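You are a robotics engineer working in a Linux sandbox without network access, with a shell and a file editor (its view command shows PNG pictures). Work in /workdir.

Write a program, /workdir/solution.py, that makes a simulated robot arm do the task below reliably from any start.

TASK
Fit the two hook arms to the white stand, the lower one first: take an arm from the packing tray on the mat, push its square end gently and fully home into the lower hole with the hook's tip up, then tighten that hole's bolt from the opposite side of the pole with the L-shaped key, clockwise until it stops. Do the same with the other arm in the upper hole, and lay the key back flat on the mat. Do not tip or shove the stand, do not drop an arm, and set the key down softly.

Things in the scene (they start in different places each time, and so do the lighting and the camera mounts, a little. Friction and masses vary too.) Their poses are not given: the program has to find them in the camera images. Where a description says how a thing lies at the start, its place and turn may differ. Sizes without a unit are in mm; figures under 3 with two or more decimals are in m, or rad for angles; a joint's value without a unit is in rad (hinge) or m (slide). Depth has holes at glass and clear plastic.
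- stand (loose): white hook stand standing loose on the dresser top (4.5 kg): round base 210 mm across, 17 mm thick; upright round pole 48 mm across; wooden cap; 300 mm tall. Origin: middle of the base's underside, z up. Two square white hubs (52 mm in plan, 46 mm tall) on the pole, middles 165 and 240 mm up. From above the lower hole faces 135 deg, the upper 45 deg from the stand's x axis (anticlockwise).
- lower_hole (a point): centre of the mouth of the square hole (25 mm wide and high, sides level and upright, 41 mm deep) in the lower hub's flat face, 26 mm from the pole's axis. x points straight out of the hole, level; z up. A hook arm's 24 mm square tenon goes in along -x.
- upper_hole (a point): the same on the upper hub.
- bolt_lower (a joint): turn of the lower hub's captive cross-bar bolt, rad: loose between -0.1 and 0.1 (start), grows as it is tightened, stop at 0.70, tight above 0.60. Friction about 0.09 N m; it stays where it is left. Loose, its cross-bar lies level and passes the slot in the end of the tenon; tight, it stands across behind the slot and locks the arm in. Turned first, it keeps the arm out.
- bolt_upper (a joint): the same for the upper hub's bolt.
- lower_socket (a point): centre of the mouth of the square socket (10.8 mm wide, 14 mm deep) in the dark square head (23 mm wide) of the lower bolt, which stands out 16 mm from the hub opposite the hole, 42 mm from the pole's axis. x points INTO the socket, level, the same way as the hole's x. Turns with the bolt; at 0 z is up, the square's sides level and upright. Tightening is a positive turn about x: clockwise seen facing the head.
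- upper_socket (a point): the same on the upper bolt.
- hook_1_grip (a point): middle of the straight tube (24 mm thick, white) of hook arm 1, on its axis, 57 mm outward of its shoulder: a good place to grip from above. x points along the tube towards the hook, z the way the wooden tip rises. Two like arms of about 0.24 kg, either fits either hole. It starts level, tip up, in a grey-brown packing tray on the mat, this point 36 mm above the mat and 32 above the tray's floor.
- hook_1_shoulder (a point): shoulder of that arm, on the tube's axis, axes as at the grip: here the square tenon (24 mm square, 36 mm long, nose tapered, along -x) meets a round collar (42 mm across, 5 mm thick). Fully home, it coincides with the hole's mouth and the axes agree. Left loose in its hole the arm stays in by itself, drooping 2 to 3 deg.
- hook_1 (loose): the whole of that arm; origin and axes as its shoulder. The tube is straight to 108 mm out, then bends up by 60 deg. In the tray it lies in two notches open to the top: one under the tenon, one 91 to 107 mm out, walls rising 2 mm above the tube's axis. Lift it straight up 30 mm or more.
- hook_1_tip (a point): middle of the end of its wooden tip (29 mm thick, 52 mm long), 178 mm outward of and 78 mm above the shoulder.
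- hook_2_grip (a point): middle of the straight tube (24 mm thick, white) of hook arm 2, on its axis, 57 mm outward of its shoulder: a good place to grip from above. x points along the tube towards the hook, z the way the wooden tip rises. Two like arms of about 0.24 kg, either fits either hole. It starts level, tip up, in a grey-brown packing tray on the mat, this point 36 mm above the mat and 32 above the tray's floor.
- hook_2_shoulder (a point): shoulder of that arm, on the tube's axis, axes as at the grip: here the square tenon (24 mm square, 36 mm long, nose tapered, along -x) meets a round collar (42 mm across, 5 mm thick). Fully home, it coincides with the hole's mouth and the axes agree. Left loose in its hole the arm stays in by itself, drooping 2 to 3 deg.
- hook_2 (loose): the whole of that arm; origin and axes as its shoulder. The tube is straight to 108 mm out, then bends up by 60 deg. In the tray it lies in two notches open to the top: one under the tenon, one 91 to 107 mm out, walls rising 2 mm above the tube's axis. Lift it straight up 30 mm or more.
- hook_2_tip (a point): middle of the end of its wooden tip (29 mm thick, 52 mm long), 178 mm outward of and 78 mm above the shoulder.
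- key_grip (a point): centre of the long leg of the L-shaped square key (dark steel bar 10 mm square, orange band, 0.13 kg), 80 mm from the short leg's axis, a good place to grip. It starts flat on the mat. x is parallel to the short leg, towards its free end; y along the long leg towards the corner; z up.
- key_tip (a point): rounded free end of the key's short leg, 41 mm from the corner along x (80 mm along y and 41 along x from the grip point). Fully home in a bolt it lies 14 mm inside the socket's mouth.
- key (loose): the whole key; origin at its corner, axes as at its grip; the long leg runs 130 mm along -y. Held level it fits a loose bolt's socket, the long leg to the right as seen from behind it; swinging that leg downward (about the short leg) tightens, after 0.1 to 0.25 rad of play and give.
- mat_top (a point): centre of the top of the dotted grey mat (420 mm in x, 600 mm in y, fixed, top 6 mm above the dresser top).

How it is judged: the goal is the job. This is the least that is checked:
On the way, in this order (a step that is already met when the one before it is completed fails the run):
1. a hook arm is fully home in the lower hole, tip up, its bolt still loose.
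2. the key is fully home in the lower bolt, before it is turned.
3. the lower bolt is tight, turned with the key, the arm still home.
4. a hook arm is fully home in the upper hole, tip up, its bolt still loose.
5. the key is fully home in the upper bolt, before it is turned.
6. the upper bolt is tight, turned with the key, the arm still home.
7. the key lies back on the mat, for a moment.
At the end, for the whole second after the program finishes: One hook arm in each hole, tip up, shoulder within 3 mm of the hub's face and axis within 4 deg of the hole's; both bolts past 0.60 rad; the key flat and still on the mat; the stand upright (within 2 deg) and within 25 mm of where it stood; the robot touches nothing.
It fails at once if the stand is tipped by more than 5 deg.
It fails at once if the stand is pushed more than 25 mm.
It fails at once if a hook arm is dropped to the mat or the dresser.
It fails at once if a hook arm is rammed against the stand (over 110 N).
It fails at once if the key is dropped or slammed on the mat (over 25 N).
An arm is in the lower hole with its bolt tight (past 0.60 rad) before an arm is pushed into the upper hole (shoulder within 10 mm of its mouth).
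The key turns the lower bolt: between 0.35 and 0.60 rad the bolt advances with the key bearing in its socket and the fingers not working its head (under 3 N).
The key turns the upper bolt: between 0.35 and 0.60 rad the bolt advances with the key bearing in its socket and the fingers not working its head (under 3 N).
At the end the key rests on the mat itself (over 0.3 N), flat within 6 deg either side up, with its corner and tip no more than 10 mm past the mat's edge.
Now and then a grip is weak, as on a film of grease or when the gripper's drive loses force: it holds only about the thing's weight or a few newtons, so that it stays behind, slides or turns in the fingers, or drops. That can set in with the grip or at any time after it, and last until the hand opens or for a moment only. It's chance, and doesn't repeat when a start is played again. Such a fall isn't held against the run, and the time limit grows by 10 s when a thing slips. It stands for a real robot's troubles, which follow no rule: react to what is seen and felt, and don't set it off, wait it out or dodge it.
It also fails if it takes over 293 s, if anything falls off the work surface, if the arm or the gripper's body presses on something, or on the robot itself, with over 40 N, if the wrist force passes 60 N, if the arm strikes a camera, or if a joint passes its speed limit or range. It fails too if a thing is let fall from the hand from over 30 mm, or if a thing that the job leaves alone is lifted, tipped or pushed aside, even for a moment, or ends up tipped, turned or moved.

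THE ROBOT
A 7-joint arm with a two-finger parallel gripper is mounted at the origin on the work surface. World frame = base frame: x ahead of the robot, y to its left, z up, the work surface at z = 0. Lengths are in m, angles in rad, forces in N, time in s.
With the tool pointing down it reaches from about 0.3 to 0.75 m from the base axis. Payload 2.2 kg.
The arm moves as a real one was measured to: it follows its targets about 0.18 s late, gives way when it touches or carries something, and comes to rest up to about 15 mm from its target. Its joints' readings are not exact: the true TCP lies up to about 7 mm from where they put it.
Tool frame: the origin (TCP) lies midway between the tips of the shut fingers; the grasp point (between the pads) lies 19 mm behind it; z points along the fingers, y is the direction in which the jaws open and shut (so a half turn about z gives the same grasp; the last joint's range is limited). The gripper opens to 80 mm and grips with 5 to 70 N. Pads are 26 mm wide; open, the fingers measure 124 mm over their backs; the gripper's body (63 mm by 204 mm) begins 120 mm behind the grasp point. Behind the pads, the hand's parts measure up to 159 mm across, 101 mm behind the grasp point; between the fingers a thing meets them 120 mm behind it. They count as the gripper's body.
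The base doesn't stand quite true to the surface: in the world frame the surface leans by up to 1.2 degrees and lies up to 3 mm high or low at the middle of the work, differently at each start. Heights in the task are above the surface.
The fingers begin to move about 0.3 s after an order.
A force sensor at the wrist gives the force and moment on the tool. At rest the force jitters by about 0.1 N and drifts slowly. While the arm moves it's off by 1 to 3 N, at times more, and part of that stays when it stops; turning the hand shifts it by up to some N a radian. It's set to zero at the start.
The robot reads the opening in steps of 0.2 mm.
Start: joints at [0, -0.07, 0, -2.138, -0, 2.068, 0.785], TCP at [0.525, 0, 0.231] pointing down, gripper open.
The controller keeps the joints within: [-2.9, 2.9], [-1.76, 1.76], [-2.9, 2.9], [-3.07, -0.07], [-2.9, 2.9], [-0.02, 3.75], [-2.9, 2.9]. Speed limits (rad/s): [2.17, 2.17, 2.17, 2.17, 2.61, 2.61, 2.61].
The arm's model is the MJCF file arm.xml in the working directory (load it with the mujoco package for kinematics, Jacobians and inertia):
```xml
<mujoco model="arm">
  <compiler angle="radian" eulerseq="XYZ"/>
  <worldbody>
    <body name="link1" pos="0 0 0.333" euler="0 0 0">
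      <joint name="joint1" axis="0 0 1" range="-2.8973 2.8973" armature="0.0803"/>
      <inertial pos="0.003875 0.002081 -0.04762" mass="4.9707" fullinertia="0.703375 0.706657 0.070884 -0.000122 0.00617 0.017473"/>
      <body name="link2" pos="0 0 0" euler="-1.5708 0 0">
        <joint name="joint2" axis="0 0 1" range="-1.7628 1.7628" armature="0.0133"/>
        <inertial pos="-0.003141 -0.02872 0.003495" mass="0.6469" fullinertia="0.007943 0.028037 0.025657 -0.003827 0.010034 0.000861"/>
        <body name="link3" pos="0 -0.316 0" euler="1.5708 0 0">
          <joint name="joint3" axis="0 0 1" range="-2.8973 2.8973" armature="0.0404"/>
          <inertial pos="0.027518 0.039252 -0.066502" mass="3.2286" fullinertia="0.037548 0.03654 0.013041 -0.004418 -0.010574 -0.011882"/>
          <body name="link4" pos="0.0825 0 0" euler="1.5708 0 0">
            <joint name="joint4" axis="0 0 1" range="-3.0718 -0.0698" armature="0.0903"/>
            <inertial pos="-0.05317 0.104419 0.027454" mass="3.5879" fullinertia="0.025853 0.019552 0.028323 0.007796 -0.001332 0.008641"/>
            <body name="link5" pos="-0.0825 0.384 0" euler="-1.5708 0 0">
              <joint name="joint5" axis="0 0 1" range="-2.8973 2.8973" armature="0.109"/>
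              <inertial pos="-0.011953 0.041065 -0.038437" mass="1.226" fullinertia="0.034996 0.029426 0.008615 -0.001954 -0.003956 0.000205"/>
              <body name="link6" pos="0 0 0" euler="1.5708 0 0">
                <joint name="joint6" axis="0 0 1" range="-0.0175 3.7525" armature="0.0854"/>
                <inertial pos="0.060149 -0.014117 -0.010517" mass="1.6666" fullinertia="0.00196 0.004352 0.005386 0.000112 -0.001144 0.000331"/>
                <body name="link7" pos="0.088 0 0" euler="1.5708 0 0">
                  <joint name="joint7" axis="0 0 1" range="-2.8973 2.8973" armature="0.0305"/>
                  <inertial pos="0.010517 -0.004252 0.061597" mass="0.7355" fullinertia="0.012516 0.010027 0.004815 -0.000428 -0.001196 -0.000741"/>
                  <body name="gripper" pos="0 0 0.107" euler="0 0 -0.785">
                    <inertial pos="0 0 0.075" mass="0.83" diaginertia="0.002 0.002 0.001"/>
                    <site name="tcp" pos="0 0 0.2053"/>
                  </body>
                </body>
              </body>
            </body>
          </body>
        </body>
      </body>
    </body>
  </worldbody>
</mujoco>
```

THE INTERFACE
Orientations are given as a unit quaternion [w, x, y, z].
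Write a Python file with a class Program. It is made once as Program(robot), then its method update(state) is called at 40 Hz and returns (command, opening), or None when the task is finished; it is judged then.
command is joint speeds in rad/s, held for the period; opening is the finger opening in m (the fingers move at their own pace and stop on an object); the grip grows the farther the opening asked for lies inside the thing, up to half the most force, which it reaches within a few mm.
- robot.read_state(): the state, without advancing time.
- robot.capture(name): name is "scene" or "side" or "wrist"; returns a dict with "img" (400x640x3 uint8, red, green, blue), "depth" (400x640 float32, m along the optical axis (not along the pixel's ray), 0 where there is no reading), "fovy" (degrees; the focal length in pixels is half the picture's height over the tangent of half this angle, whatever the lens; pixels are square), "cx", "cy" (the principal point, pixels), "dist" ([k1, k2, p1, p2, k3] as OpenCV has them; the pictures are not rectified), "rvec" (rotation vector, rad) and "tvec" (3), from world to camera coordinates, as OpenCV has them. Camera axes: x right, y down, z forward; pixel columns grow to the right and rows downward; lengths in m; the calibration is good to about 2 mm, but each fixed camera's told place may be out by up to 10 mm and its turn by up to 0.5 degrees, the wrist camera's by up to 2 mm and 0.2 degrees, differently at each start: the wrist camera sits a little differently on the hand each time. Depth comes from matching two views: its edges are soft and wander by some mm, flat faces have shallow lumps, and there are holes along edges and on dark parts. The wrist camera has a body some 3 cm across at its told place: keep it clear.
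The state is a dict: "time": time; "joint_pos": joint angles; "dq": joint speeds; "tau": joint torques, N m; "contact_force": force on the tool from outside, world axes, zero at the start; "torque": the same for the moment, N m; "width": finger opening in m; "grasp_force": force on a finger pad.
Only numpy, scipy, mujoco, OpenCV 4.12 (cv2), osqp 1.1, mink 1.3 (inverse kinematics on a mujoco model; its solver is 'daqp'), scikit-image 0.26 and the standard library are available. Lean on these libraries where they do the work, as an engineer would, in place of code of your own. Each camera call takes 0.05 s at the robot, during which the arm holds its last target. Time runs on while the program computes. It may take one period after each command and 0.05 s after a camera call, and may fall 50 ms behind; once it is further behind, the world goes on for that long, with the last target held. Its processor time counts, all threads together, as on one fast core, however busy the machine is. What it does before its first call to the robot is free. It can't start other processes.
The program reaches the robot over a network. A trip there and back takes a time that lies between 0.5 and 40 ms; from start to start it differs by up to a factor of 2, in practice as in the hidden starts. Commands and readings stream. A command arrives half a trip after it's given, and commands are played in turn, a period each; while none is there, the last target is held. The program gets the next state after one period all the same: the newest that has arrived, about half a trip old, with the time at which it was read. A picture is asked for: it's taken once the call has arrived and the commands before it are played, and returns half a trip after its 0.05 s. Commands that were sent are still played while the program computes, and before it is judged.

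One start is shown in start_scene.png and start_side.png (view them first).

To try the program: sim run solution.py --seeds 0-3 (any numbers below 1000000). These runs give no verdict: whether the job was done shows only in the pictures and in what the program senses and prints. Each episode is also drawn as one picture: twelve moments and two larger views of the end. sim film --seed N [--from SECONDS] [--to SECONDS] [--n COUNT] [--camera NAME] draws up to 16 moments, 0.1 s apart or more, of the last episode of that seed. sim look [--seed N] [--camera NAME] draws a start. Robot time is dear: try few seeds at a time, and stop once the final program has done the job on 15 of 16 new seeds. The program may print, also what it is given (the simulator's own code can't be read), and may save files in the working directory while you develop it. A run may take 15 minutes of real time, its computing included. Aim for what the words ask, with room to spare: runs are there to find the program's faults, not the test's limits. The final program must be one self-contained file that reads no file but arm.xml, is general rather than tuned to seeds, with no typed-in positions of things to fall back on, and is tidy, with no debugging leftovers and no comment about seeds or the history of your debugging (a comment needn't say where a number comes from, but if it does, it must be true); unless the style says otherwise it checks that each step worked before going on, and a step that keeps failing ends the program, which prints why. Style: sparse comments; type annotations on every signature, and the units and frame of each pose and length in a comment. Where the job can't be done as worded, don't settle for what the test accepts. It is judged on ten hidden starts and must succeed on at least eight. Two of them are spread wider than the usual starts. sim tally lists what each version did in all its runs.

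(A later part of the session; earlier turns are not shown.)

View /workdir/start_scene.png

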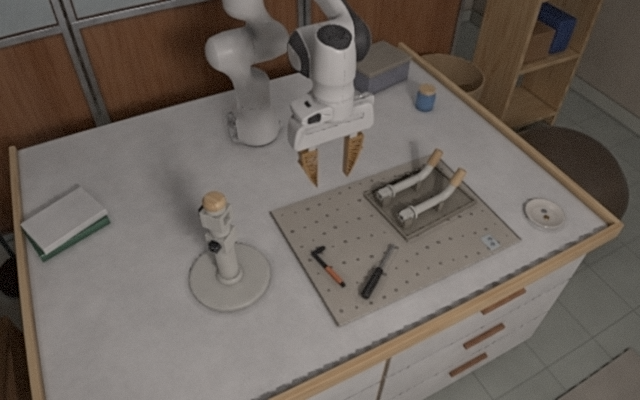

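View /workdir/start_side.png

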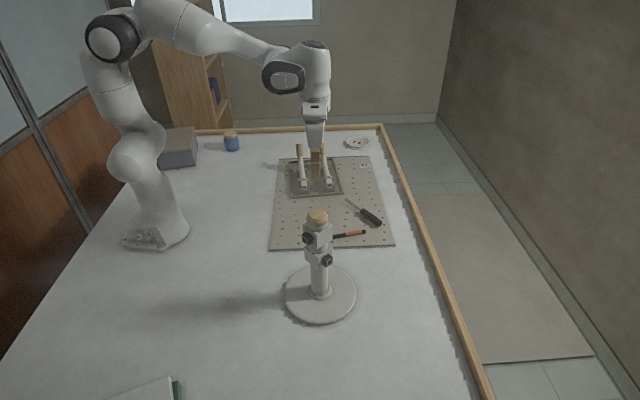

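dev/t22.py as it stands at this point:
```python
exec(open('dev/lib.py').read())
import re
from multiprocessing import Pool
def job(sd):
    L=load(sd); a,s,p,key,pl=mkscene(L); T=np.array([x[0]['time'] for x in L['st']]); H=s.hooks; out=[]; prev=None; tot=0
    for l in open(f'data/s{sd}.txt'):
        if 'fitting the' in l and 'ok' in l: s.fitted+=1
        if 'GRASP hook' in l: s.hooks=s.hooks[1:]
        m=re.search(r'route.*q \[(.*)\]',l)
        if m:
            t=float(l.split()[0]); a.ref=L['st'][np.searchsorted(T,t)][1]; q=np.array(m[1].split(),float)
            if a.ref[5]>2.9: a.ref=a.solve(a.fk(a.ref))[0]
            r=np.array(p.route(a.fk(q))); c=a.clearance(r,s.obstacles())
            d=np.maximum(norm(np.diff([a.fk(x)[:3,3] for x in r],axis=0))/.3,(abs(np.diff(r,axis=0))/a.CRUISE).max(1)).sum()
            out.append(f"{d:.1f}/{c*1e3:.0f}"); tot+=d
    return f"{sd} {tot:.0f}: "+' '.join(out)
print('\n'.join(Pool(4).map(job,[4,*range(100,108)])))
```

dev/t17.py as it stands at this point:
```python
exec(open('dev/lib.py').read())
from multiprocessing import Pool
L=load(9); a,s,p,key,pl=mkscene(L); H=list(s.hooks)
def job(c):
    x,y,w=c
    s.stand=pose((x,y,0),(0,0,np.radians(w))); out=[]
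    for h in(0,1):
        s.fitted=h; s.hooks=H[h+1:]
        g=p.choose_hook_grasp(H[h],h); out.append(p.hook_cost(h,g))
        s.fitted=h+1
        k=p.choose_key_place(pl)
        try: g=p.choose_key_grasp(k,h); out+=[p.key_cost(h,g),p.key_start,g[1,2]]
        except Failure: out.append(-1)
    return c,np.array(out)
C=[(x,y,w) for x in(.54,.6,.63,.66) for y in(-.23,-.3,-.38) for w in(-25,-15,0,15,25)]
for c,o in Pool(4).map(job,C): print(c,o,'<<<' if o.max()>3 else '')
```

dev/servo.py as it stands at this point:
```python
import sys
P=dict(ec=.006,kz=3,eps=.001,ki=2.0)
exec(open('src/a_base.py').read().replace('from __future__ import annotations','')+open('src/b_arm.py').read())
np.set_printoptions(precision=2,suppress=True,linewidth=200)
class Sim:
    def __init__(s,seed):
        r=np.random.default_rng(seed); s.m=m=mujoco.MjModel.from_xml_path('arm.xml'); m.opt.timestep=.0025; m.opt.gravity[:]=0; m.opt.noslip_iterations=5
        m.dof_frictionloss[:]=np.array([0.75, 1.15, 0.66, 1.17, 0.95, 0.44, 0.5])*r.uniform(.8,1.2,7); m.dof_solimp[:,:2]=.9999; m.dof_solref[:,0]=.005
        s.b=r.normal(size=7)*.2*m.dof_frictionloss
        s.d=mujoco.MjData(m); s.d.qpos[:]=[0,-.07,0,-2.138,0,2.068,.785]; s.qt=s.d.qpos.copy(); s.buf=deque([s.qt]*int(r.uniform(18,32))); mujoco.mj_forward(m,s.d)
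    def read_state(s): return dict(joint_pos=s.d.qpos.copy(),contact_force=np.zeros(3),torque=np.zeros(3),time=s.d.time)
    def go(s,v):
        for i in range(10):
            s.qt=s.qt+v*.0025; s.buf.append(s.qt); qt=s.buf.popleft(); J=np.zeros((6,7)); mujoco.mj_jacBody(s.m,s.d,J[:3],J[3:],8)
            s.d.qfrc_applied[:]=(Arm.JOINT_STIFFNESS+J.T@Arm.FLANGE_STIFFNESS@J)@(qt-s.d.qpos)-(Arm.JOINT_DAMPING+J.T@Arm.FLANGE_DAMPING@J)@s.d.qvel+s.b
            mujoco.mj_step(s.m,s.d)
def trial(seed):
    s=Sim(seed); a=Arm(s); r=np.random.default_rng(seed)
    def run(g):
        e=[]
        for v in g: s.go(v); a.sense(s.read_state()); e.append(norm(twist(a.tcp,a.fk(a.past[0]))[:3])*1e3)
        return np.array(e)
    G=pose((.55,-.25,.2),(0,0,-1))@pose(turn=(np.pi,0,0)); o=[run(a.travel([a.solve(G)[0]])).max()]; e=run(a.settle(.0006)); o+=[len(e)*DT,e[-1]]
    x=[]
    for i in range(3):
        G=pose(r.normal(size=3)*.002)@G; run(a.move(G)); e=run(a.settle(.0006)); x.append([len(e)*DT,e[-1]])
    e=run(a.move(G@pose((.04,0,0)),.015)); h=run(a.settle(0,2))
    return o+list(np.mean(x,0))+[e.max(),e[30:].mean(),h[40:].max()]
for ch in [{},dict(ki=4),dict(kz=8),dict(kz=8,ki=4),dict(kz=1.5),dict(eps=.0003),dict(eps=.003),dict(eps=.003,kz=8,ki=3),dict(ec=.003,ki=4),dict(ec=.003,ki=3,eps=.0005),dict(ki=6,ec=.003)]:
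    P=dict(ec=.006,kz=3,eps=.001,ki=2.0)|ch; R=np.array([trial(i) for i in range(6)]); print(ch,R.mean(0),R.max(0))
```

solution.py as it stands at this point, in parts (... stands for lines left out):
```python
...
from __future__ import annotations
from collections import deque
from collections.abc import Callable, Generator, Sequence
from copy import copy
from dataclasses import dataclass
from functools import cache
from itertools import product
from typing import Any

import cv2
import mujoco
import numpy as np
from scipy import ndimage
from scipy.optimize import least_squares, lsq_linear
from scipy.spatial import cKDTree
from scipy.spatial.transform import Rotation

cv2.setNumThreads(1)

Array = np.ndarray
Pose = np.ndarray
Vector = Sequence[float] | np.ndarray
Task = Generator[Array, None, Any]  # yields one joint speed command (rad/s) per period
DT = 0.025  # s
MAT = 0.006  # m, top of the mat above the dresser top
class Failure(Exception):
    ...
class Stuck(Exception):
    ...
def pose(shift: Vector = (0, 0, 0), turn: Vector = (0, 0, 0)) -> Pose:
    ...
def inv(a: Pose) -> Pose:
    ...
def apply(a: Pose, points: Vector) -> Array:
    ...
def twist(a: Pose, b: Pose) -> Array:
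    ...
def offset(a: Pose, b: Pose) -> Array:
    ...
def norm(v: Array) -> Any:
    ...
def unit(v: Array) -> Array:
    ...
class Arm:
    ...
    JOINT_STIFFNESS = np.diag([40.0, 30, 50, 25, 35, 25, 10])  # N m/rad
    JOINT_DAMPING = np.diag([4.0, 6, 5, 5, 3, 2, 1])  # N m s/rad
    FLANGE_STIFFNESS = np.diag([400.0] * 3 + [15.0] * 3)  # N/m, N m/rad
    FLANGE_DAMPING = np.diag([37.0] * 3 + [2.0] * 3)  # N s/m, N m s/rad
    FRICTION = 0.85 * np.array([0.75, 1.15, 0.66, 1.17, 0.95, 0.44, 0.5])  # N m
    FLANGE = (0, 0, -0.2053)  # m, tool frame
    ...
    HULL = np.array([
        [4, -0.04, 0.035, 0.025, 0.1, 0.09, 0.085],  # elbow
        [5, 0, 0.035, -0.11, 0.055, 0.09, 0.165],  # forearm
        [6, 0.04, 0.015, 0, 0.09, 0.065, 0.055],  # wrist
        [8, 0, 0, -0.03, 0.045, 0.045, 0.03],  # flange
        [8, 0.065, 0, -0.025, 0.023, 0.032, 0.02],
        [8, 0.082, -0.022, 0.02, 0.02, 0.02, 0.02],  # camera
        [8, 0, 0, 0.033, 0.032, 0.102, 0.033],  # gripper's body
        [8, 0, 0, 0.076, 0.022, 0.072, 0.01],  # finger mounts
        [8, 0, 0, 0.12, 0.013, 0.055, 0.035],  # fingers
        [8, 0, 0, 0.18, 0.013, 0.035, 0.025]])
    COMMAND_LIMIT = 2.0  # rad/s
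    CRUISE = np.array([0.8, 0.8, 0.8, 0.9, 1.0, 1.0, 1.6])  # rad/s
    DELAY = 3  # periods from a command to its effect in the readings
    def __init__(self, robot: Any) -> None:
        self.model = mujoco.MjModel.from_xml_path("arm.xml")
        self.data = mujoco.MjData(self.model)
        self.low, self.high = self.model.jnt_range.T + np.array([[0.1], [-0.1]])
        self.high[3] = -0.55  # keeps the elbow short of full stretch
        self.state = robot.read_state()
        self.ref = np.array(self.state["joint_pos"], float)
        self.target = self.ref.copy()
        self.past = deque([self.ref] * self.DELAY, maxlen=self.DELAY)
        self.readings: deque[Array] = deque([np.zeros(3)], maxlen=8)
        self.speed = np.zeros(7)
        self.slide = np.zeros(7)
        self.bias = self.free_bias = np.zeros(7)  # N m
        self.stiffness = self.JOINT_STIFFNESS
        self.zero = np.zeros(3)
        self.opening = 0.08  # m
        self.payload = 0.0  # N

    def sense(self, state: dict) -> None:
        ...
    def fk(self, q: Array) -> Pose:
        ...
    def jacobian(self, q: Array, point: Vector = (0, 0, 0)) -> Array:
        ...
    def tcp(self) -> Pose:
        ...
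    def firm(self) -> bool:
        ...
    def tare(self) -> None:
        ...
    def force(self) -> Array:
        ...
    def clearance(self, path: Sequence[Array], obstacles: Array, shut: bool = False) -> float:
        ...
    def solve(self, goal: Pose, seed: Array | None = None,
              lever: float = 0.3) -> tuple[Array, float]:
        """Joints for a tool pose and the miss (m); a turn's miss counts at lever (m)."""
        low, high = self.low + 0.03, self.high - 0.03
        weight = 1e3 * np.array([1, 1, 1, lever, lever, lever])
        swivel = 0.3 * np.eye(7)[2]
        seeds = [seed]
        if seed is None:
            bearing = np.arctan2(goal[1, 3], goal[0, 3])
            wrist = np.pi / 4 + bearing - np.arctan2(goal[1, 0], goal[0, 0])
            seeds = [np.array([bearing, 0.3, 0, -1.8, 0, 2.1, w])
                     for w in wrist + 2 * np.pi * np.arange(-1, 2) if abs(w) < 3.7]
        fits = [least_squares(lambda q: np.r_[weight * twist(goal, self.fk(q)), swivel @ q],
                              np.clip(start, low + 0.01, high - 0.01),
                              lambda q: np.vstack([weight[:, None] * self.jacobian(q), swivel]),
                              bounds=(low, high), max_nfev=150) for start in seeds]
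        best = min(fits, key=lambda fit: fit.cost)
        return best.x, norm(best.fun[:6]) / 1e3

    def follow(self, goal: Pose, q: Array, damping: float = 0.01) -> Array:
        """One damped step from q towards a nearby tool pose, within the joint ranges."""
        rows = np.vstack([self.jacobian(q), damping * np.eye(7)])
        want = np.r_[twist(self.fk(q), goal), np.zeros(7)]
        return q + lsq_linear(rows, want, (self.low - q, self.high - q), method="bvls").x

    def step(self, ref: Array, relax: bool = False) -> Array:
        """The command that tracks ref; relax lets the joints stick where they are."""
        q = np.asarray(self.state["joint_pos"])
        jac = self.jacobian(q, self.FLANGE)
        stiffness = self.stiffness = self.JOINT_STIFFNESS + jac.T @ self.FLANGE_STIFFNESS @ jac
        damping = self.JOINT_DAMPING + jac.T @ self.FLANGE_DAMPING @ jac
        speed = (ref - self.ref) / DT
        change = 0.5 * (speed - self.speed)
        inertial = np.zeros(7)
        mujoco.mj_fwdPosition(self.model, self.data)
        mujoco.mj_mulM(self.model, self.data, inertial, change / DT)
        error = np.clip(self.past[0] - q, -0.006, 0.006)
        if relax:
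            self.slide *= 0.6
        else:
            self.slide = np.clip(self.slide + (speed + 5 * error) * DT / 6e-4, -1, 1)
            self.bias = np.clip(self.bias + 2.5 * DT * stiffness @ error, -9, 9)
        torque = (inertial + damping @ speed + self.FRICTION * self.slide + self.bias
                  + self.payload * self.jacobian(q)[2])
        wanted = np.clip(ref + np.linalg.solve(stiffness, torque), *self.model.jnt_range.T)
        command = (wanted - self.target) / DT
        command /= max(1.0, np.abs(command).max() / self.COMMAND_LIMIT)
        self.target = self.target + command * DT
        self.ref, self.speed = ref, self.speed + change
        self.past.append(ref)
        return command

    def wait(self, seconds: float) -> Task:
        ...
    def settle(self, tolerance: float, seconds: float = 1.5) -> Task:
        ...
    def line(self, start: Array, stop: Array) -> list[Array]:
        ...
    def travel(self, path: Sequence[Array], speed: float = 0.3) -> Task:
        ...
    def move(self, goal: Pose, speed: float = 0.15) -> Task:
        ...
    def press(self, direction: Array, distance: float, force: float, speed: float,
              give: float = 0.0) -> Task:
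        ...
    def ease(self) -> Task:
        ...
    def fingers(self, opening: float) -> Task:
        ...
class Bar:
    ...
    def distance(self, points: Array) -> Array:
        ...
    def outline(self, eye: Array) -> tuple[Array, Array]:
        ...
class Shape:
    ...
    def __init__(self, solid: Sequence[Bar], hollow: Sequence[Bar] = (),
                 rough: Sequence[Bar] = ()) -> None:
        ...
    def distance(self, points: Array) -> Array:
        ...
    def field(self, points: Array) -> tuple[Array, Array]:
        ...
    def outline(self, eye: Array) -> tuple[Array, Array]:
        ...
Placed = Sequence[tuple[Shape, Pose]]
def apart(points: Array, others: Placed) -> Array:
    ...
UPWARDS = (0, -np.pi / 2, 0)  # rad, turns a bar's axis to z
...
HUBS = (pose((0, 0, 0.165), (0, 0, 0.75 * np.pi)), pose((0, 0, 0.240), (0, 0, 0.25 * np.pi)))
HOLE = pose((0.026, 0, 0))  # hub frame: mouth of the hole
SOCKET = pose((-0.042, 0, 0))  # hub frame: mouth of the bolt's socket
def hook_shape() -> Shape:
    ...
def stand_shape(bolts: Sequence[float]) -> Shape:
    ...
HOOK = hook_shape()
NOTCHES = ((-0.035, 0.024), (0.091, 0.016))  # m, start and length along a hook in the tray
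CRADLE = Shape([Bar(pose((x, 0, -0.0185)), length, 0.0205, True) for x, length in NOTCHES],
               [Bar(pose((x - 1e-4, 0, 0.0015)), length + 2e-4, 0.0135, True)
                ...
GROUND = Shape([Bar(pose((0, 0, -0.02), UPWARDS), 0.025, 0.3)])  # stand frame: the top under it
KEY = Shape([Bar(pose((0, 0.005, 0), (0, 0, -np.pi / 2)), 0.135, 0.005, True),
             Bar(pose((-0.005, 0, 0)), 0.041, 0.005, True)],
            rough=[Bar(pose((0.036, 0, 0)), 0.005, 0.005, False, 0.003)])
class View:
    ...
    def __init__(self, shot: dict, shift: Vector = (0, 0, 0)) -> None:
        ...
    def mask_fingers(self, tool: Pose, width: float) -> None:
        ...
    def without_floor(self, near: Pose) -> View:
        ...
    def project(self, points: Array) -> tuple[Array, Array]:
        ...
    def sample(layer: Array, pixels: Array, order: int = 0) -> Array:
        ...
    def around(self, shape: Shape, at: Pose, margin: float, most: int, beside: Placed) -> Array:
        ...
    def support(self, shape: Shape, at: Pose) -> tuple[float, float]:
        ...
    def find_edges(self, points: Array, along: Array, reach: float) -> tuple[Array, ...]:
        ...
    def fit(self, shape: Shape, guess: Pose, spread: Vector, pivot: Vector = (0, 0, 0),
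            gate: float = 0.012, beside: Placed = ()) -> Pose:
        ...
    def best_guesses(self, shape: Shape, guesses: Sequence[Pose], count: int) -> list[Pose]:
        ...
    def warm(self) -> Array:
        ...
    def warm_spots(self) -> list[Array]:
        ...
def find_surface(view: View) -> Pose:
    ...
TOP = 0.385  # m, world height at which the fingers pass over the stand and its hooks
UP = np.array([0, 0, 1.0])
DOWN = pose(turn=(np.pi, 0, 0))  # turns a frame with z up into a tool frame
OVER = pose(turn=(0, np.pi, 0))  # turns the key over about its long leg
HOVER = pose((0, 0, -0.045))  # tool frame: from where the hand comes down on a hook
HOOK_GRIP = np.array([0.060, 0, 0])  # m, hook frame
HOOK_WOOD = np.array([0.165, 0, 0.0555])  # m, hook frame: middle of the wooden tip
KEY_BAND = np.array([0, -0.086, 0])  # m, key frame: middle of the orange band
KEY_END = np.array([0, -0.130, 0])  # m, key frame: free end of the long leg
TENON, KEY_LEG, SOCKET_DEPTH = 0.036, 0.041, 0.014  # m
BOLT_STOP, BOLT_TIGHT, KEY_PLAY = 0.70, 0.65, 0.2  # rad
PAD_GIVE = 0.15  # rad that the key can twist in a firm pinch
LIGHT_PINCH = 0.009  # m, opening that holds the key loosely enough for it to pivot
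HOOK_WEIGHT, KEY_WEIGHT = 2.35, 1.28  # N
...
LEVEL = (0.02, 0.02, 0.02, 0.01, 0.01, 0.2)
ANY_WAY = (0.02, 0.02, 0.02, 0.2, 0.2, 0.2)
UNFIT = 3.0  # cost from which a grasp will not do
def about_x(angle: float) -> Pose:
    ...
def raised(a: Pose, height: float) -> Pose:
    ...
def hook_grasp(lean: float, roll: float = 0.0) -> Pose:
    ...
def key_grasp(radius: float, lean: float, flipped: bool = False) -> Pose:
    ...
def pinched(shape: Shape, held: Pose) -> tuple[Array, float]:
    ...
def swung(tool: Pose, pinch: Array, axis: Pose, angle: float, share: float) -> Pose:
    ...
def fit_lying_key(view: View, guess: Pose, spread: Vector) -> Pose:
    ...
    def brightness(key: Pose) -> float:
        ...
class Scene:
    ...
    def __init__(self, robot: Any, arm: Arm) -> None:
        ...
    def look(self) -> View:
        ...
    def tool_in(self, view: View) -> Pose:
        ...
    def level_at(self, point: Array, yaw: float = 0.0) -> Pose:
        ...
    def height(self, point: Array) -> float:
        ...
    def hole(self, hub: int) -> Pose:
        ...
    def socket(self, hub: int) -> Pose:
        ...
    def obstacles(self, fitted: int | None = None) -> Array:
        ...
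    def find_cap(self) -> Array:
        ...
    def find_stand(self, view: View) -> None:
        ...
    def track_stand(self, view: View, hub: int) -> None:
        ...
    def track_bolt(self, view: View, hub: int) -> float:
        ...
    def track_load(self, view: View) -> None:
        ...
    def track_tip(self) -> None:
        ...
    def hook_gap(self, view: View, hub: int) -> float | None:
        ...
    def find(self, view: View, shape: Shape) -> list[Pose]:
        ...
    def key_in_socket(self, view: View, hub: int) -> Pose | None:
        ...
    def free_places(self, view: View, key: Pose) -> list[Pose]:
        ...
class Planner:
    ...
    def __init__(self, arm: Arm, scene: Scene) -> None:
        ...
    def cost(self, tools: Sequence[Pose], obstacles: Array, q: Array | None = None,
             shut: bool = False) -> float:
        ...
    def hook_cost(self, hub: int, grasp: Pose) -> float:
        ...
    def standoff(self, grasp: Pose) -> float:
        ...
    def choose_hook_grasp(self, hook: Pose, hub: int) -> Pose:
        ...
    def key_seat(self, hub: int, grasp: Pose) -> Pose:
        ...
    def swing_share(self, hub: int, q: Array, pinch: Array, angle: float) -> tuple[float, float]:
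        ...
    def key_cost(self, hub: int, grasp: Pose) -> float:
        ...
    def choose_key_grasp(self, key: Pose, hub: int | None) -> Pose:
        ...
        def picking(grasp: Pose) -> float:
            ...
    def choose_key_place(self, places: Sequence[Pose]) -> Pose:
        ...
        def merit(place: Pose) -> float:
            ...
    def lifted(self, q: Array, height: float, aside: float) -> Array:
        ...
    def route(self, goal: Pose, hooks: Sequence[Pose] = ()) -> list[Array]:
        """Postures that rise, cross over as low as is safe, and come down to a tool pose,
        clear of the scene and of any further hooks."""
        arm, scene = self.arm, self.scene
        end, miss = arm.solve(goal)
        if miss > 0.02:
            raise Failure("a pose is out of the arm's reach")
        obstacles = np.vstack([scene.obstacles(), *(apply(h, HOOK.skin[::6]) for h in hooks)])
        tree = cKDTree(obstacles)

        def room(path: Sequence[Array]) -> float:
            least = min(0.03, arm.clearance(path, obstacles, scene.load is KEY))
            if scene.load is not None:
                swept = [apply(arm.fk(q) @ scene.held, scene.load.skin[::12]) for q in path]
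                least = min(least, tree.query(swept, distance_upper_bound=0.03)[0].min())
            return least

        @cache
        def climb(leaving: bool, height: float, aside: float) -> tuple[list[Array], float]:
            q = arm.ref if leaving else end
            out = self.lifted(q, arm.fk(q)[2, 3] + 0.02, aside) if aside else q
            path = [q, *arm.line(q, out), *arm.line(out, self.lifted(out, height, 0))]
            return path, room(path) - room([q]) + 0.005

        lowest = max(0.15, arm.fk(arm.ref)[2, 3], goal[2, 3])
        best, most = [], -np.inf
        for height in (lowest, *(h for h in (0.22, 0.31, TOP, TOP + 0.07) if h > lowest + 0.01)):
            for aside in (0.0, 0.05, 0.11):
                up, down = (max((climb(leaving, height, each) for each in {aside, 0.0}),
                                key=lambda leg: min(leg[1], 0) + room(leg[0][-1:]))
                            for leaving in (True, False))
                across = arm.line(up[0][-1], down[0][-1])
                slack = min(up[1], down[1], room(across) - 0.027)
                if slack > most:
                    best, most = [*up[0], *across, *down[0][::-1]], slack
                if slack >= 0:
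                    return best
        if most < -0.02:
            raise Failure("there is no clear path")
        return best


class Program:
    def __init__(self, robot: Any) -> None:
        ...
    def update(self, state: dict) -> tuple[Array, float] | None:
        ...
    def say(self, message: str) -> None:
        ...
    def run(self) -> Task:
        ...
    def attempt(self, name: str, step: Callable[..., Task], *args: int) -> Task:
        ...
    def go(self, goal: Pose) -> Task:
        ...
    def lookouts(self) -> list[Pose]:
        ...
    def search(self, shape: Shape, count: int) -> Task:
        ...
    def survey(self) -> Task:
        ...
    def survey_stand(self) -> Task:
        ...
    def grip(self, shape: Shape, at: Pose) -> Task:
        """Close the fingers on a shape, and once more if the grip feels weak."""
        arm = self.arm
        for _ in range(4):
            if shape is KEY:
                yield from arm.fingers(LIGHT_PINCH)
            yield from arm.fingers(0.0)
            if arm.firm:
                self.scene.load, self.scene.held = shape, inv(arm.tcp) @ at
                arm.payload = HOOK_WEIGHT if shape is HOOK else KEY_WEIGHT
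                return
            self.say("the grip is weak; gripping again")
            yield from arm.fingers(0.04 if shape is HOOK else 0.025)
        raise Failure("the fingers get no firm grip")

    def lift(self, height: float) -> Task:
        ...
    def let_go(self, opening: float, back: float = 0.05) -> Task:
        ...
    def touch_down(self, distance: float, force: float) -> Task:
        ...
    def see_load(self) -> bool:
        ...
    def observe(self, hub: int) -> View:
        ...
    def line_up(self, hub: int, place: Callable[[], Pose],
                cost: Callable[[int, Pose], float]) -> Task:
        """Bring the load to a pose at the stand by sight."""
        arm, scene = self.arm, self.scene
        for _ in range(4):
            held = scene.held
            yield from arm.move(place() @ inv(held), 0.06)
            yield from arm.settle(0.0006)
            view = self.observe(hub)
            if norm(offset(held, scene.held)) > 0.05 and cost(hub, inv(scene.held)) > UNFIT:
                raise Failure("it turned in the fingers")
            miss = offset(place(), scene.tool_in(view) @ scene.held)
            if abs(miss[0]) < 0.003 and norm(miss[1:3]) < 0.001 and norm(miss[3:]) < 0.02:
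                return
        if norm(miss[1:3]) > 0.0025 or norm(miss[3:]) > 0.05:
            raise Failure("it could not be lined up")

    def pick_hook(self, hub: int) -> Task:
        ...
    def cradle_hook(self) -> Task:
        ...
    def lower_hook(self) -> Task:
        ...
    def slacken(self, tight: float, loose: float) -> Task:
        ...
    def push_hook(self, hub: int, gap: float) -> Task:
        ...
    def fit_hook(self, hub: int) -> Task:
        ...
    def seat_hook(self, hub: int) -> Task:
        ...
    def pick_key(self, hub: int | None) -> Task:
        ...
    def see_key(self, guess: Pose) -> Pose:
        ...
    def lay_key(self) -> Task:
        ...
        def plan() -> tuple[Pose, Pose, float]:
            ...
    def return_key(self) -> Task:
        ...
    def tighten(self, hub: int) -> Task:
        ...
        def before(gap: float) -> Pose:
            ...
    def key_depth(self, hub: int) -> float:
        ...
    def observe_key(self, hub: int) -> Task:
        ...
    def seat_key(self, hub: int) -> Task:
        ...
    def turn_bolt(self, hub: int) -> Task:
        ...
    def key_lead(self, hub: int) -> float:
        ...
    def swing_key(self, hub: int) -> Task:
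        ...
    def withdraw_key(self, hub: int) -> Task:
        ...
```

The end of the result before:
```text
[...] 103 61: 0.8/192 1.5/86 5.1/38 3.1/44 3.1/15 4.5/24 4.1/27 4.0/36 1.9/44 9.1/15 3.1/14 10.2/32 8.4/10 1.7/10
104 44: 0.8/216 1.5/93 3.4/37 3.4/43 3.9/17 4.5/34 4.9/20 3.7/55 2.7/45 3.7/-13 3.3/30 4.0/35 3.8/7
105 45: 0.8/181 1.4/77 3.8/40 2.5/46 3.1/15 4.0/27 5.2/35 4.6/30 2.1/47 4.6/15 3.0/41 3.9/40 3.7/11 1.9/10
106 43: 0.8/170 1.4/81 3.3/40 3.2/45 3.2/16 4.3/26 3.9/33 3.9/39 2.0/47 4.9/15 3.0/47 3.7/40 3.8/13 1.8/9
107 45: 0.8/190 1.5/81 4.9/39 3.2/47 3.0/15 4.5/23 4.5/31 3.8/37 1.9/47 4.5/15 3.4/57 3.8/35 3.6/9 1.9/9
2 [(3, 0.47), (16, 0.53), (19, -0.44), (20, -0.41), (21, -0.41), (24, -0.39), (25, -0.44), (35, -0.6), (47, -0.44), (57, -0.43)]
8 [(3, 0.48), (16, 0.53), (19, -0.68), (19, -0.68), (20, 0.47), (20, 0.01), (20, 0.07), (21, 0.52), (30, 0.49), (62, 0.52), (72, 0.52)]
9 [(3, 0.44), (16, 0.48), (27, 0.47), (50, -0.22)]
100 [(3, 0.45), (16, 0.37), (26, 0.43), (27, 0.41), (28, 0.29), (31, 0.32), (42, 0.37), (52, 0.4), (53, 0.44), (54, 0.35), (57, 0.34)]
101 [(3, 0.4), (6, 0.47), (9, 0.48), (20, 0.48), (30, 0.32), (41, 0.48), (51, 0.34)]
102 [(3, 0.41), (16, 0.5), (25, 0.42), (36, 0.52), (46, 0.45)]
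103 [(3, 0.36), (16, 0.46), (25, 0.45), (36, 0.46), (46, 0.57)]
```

```bash
cd /workdir && python - <<'E'
exec(open('dev/rep.py').read())
rep('src/b_arm.py','key=lambda fit: fit.cost)','key=lambda fit: fit.cost + 0.05 * fit.x[4] ** 2)')
E
python dev/t22.py; python dev/t17.py | grep -c '<<<'; cat src/*.py > solution.py; awk 'length>100{print FILENAME": "FNR}' solution.py; python -m pyflakes solution.py 2>&1 | head; python - <<'E'
import ast,re
src=open('solution.py').read(); t=ast.parse(src)
for n in ast.walk(t):
    if isinstance(n,ast.FunctionDef):
        if n.returns is None or any(a.annotation is None and a.arg!='self' for a in n.args.args): print('ann',n.name)
        if len(re.findall(r'\b'+n.name+r'\b',src))<2: print('unused',n.name)
for w in set(re.findall(r'\b[A-Z_]{3,}\b',src))|{'deque','copy','cache','product','lsq_linear','Callable','ndimage'}:
    if len(re.findall(r'\b'+w+r'\b',src))<2: print('unused',w)
for w in set(re.findall(r'self\.(\w+)',src)):
    if len(re.findall(r'\.'+w+r'\b',src))<3 and f'def {w}' not in src: print('attr',w,len(re.findall(r'\.'+w+r'\b',src)))
E
```

```text
4 41: 0.8/182 1.4/86 3.4/39 3.4/45 3.1/16 4.6/38 5.3/22 3.7/46 2.3/46 5.2/3 3.5/50 4.1/28
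100 62: 0.8/201 1.5/90 4.4/39 2.8/45 3.1/16 4.3/27 6.1/27 3.4/57 3.0/47 0.7/48 3.7/48 2.4/44 5.1/0 3.5/52 4.0/30 3.5/44 3.0/48 0.7/51 3.6/9 2.9/10
101 46: 0.8/168 1.4/84 2.6/69 1.0/80 2.1/33 3.4/42 2.9/12 4.0/25 4.3/36 4.5/37 2.1/43 4.8/15 3.3/53 3.7/34 3.3/10 1.9/9
102 48: 0.8/198 1.6/85 5.2/37 3.1/48 3.3/17 4.9/27 4.7/37 4.7/33 2.2/47 5.1/24 3.1/54 3.8/33 3.7/9 2.2/10
103 50: 0.8/192 1.5/86 5.1/38 3.1/44 3.1/15 4.5/24 4.1/27 4.0/36 1.9/44 8.2/15 3.1/14 4.2/21 4.4/10 1.7/10
104 45: 0.8/216 1.5/93 3.4/37 3.4/43 3.9/17 4.5/34 4.9/20 3.7/55 3.9/45 3.7/-13 3.3/30 4.0/35 3.8/7
105 45: 0.8/181 1.4/77 3.8/40 2.5/46 3.1/15 4.0/27 5.2/35 4.6/30 2.1/47 4.6/15 3.0/41 3.9/40 3.7/11 1.9/10
106 43: 0.8/170 1.4/81 3.3/40 3.2/45 3.2/16 4.3/26 3.9/33 3.9/39 2.0/47 4.9/15 3.0/47 3.7/40 3.8/13 1.8/9
107 45: 0.8/190 1.5/81 4.9/39 3.2/47 3.0/15 4.5/23 4.5/31 3.8/37 1.9/47 4.5/15 3.4/57 3.8/35 3.6/9 1.9/9
17
solution.py:1391:14: local variable 'scene' is assigned to but never used
unused update
unused MORPH_GRADIENT
attr square 2
attr hollow 2
attr JOINT_DAMPING 1
attr CRUISE 1
attr COMMAND_LIMIT 1
attr job 2
attr FLANGE_DAMPING 1
attr edged 2
attr JOINT_STIFFNESS 2
attr FRICTION 1
attr FLANGE 1
attr stiffness 2
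attr FLANGE_STIFFNESS 1
```

```bash
cd /workdir && python - <<'E'
exec(open('dev/rep.py').read())
rep('src/b_arm.py','        self.stiffness = self.JOINT_STIFFNESS\n','','stiffness = self.stiffness = self.JOINT','stiffness = self.JOINT')
rep('src/d_task.py','''        arm, scene = self.arm, self.scene
        expected =''','''        arm = self.arm
        expected =''')
E
cat src/*.py > solution.py; python -m pyflakes solution.py; sim run solution.py --seeds 200-207 | grep -vE 'finding the (parts|stand): ok|is home: ok|arm: ok|bolt: ok'; sim tally | tail -2
```

```text
seed 200: ran (146.47 s, 8.9 s of it while the program computed)
  peaks (forces smoothed over 0.04 s; joint_speed as a share of its limit): {'wrist_N': 8.86, 'joint_speed': 0.62}
  printed:
      32.2 s  the shoulder stands 1.7 mm from the hub
      64.2 s  the bolt stands at 0.72 rad
      77.6 s  laying the key back: ok
      99.4 s  the shoulder stands 0.9 mm from the hub
     133.1 s  the bolt stands at 0.71 rad
     145.1 s  laying the key back: ok
     145.1 s  done
seed 201: ran (143.47 s, 7.95 s of it while the program computed)
  peaks (forces smoothed over 0.04 s; joint_speed as a share of its limit): {'wrist_N': 6.79, 'joint_speed': 0.62}
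  printed:
      30.3 s  the shoulder stands 1.1 mm from the hub
      60.6 s  the bolt stands at 0.71 rad
      74.1 s  laying the key back: ok
      96.2 s  the shoulder stands 1.5 mm from the hub
     129.6 s  the bolt stands at 0.72 rad
     142.1 s  laying the key back: ok
     142.1 s  done
seed 202: ran (145.88 s, 8.18 s of it while the program computed)
  peaks (forces smoothed over 0.04 s; joint_speed as a share of its limit): {'wrist_N': 11.47, 'joint_speed': 0.62}
  printed:
      28.1 s  the shoulder stands 1.6 mm from the hub
      60.3 s  the bolt stands at 0.71 rad
      74.1 s  laying the key back: ok
      96.6 s  the shoulder stands 1.0 mm from the hub
     131.5 s  the bolt stands at 0.72 rad
     144.5 s  laying the key back: ok
     144.5 s  done
seed 203: ran (146.6 s, 9.7 s of it while the program computed)
  peaks (forces smoothed over 0.04 s; joint_speed as a share of its limit): {'wrist_N': 9.89, 'joint_speed': 0.62}
  printed:
      28.1 s  the shoulder stands 1.7 mm from the hub
      61.4 s  the bolt stands at 0.71 rad
      75.6 s  laying the key back: ok
      98.1 s  the shoulder stands 1.5 mm from the hub
     133.0 s  the bolt stands at 0.72 rad
     145.2 s  laying the key back: ok
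     145.2 s  done
seed 204: ran (143.25 s, 8.78 s of it while the program computed)
  peaks (forces smoothed over 0.04 s; joint_speed as a share of its limit): {'wrist_N': 6.88, 'joint_speed': 0.62}
  printed:
      28.6 s  the shoulder stands 1.3 mm from the hub
      62.1 s  the bolt stands at 0.71 rad
      75.5 s  laying the key back: ok
      97.8 s  the shoulder stands 1.0 mm from the hub
     128.6 s  the bolt stands at 0.67 rad
     141.8 s  laying the key back: ok
     141.8 s  done
seed 205: ran (173.24 s, 12.82 s of it while the program computed)
  peaks (forces smoothed over 0.04 s; joint_speed as a share of its limit): {'wrist_N': 7.65, 'joint_speed': 0.63}
  printed:
      25.5 s  moving the key from under the hooks' places: ok
      47.5 s  the shoulder stands 1.3 mm from the hub
      84.6 s  the bolt stands at 0.68 rad
      97.9 s  laying the key back: ok
     107.5 s  the grip is weak; gripping again
     125.1 s  the shoulder stands 1.1 mm from the hub
     159.4 s  the bolt stands at 0.69 rad
     171.8 s  laying the key back: ok
     171.8 s  done
seed 206: ran (139.92 s, 7.19 s of it while the program computed)
  peaks (forces smoothed over 0.04 s; joint_speed as a share of its limit): {'wrist_N': 6.96, 'joint_speed': 0.62}
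  printed:
      28.5 s  the shoulder stands 1.2 mm from the hub
      58.1 s  the bolt stands at 0.71 rad
      71.2 s  laying the key back: ok
      93.6 s  the shoulder stands 1.0 mm from the hub
     126.4 s  the bolt stands at 0.72 rad
     138.5 s  laying the key back: ok
     138.5 s  done
seed 207: ran (152.57 s, 8.32 s of it while the program computed)
  peaks (forces smoothed over 0.04 s; joint_speed as a share of its limit): {'wrist_N': 7.05, 'joint_speed': 0.62}
  printed:
      16.6 s  fitting the lower arm: the arm stayed behind
      36.0 s  the shoulder stands 1.0 mm from the hub
      68.9 s  the bolt stands at 0.71 rad
      82.3 s  laying the key back: ok
     104.7 s  the shoulder stands 1.0 mm from the hub
     138.5 s  the bolt stands at 0.72 rad
     151.2 s  laying the key back: ok
     151.2 s  done
seed 200 drawn, picture: /workdir/pics/film_54_200.png
seed 201 drawn, picture: /workdir/pics/film_54_201.png
seed 202 drawn, picture: /workdir/pics/film_54_202.png
seed 203 drawn, picture: /workdir/pics/film_54_203.png
seed 204 drawn, picture: /workdir/pics/film_54_204.png
seed 205 drawn, picture: /workdir/pics/film_54_205.png
seed 206 drawn, picture: /workdir/pics/film_54_206.png
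seed 207 drawn, picture: /workdir/pics/film_54_207.png
8 run
version 13, dev/run.py: 8 runs, on seeds 100-107; peak wrist force 17 N, highest fall 0 mm, largest shift of a thing to be left alone 1 mm
version 14, solution.py as it stands: 8 runs, on seeds 200-207; peak wrist force 12 N, highest fall 0 mm, largest shift of a thing to be left alone 1 mm
```

```bash
cd /workdir && sim run solution.py --seeds 208-215 | grep -vE 'finding the (parts|stand): ok|is home: ok|arm: ok|bolt: ok'; sim tally | tail -1; python - <<'E'
import cv2,glob,numpy as np
for n,r in(('a',range(200,208)),('b',range(208,216))):
    ims=[]
    for s in r:
        im=cv2.imread(sorted(glob.glob(f'pics/film_*_{s}.png'))[-1])
        w=cv2.resize(im[675:,:600],(400,300)); sd=cv2.resize(im[815:1075,740:1040],(346,300),interpolation=cv2.INTER_CUBIC)
        t=np.hstack([w,sd]); cv2.putText(t,str(s),(410,25),0,.8,(0,0,255),2); ims.append(t)
    cv2.imwrite(f'pics/{n}.png',np.vstack([np.hstack(ims[i:i+2]) for i in range(0,8,2)]))
E
```

View /workdir/pics/a.png

View /workdir/pics/b.png

```text
seed 208: ran (145.51 s, 9.81 s of it while the program computed)
  peaks (forces smoothed over 0.04 s; joint_speed as a share of its limit): {'wrist_N': 7.04, 'joint_speed': 0.62}
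  printed:
      28.0 s  the shoulder stands 1.2 mm from the hub
      61.2 s  the bolt stands at 0.71 rad
      74.8 s  laying the key back: ok
      99.6 s  the shoulder stands 1.1 mm from the hub
     132.2 s  the bolt stands at 0.71 rad
     144.1 s  laying the key back: ok
     144.1 s  done
seed 209: ran (141.37 s, 7.52 s of it while the program computed)
  peaks (forces smoothed over 0.04 s; joint_speed as a share of its limit): {'wrist_N': 7.61, 'joint_speed': 0.62}
  printed:
      27.9 s  the shoulder stands 1.5 mm from the hub
      60.6 s  the bolt stands at 0.71 rad
      73.5 s  laying the key back: ok
      95.8 s  the shoulder stands 1.3 mm from the hub
     127.6 s  the bolt stands at 0.68 rad
     140.0 s  laying the key back: ok
     140.0 s  done
seed 210: ran (166.87 s, 8.47 s of it while the program computed)
  peaks (forces smoothed over 0.04 s; joint_speed as a share of its limit): {'wrist_N': 6.92, 'joint_speed': 0.62}
  printed:
      14.2 s  the grip is weak; gripping again
      27.0 s  moving the key from under the hooks' places: ok
      49.4 s  the shoulder stands 1.1 mm from the hub
      83.2 s  the bolt stands at 0.71 rad
      96.5 s  laying the key back: ok
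     118.1 s  the shoulder stands 1.3 mm from the hub
     130.6 s  the grip is weak; gripping again
     153.0 s  the bolt stands at 0.71 rad
     165.5 s  laying the key back: ok
     165.5 s  done
seed 211: ran (146.49 s, 8.96 s of it while the program computed)
  peaks (forces smoothed over 0.04 s; joint_speed as a share of its limit): {'wrist_N': 6.98, 'joint_speed': 0.62}
  printed:
      29.0 s  the shoulder stands 1.8 mm from the hub
      63.4 s  the bolt stands at 0.72 rad
      76.8 s  laying the key back: ok
      99.7 s  the shoulder stands 1.3 mm from the hub
     133.0 s  the bolt stands at 0.74 rad
     145.1 s  laying the key back: ok
     145.1 s  done
seed 212: ran (145.78 s, 6.78 s of it while the program computed)
  peaks (forces smoothed over 0.04 s; joint_speed as a share of its limit): {'wrist_N': 7.37, 'joint_speed': 0.62}
  printed:
      31.1 s  the shoulder stands 1.6 mm from the hub
      63.9 s  the bolt stands at 0.71 rad
      77.4 s  laying the key back: ok
     100.3 s  the shoulder stands 1.1 mm from the hub
     131.6 s  the bolt stands at 0.70 rad
     144.4 s  laying the key back: ok
     144.4 s  done
seed 213: ran (149.17 s, 8.78 s of it while the program computed)
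  peaks (forces smoothed over 0.04 s; joint_speed as a share of its limit): {'wrist_N': 7.05, 'joint_speed': 0.62}
  printed:
      27.5 s  the shoulder stands 1.7 mm from the hub
      62.7 s  the bolt stands at 0.71 rad
      77.0 s  laying the key back: ok
     100.8 s  the shoulder stands 1.1 mm from the hub
     134.8 s  the bolt stands at 0.72 rad
     147.8 s  laying the key back: ok
     147.8 s  done
seed 214: ran (145.22 s, 7.69 s of it while the program computed)
  peaks (forces smoothed over 0.04 s; joint_speed as a share of its limit): {'wrist_N': 7.19, 'joint_speed': 0.62}
  printed:
      28.1 s  the shoulder stands 1.7 mm from the hub
      58.9 s  the bolt stands at 0.71 rad
      72.5 s  laying the key back: ok
      95.1 s  the shoulder stands 1.4 mm from the hub
     130.5 s  the bolt stands at 0.71 rad
     143.9 s  laying the key back: ok
     143.9 s  done
seed 215: ran (144.22 s, 7.71 s of it while the program computed)
  peaks (forces smoothed over 0.04 s; joint_speed as a share of its limit): {'wrist_N': 6.42, 'joint_speed': 0.62}
  printed:
      29.8 s  the shoulder stands 1.9 mm from the hub
      60.7 s  the bolt stands at 0.71 rad
      74.0 s  laying the key back: ok
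      97.9 s  the shoulder stands 1.0 mm from the hub
     130.8 s  the bolt stands at 0.73 rad
     142.8 s  laying the key back: ok
     142.8 s  done
seed 208 drawn, picture: /workdir/pics/film_62_208.png
seed 209 drawn, picture: /workdir/pics/film_62_209.png
seed 210 drawn, picture: /workdir/pics/film_62_210.png
seed 211 drawn, picture: /workdir/pics/film_62_211.png
seed 212 drawn, picture: /workdir/pics/film_62_212.png
seed 213 drawn, picture: /workdir/pics/film_62_213.png
seed 214 drawn, picture: /workdir/pics/film_62_214.png
seed 215 drawn, picture: /workdir/pics/film_62_215.png
8 run
version 14, solution.py as it stands: 16 runs, on seeds 200-215; peak wrist force 12 N, highest fall 0 mm, largest shift of a thing to be left alone 1 mm
```

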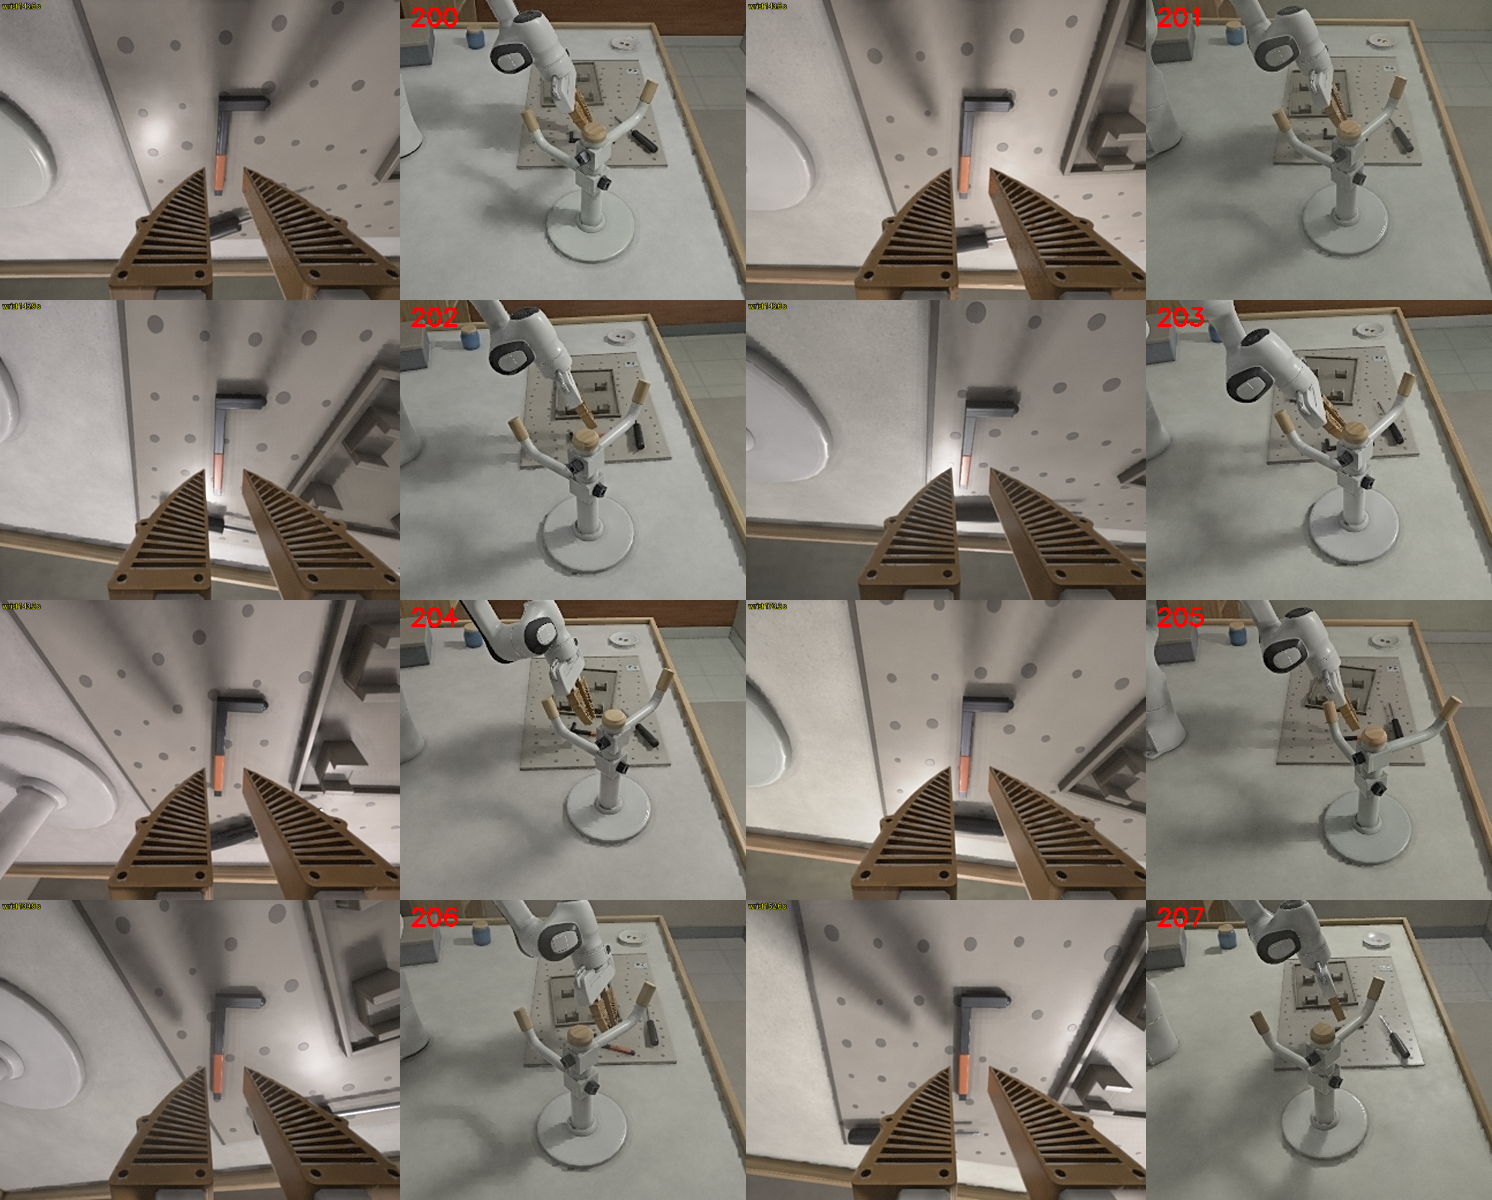

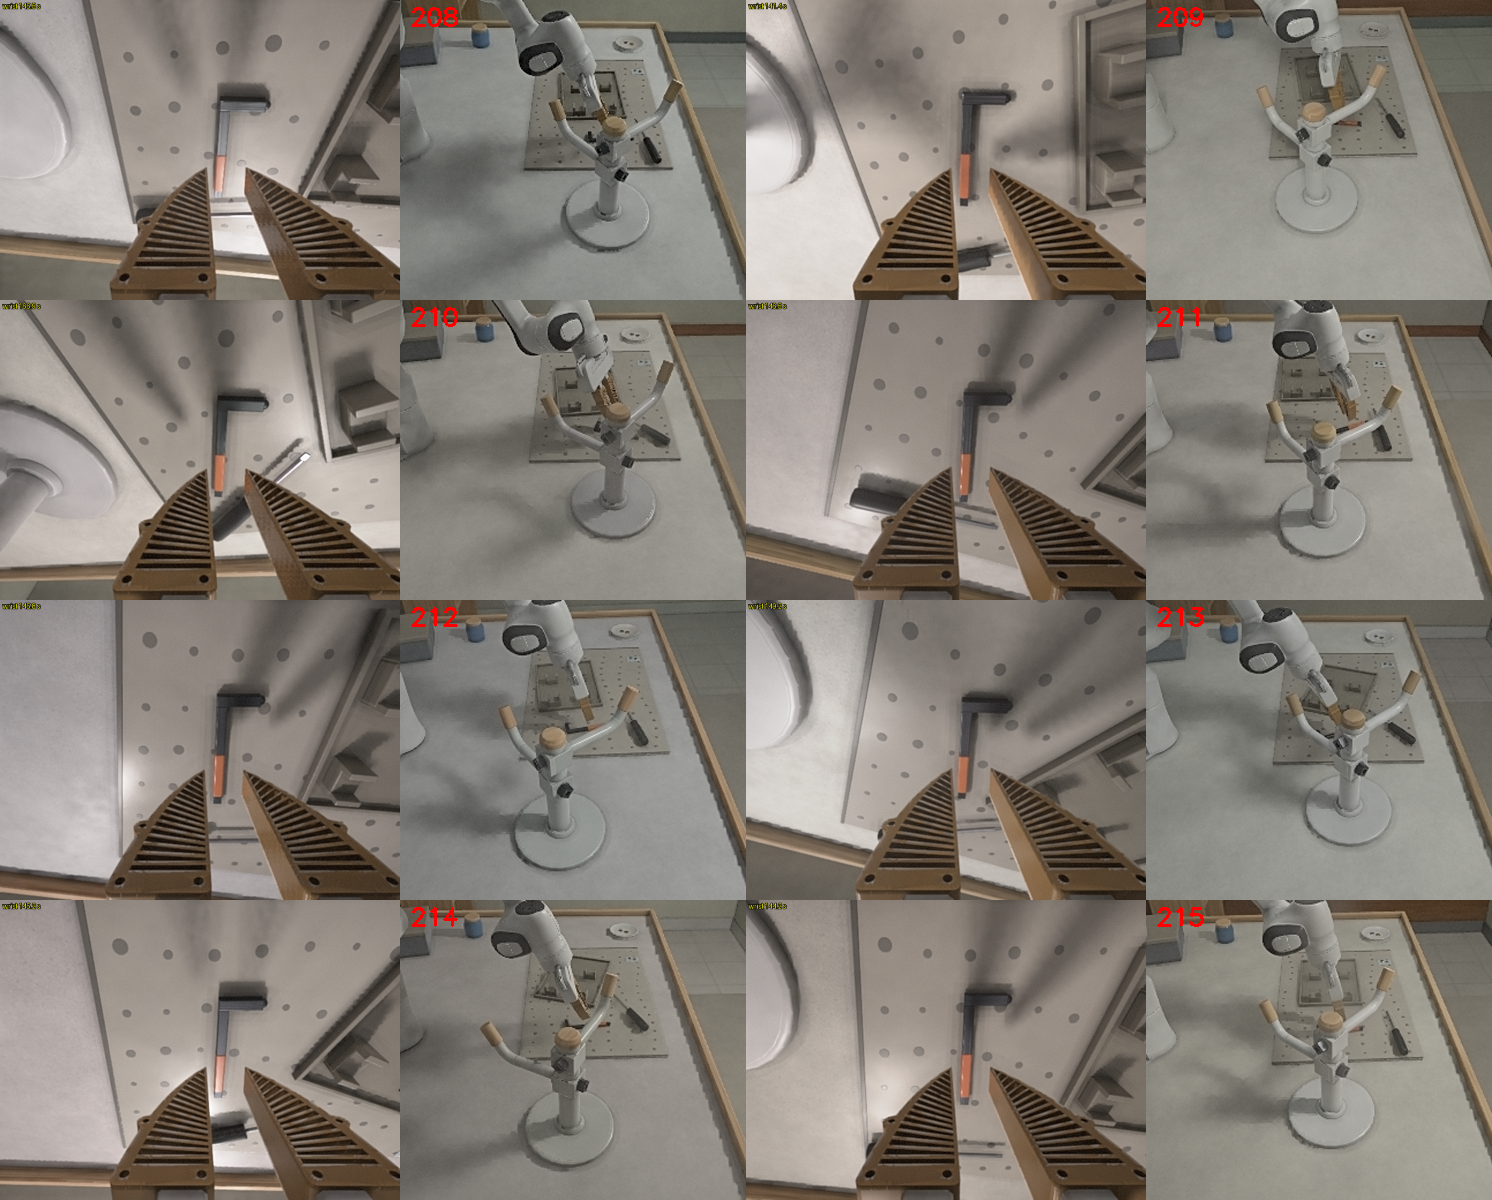

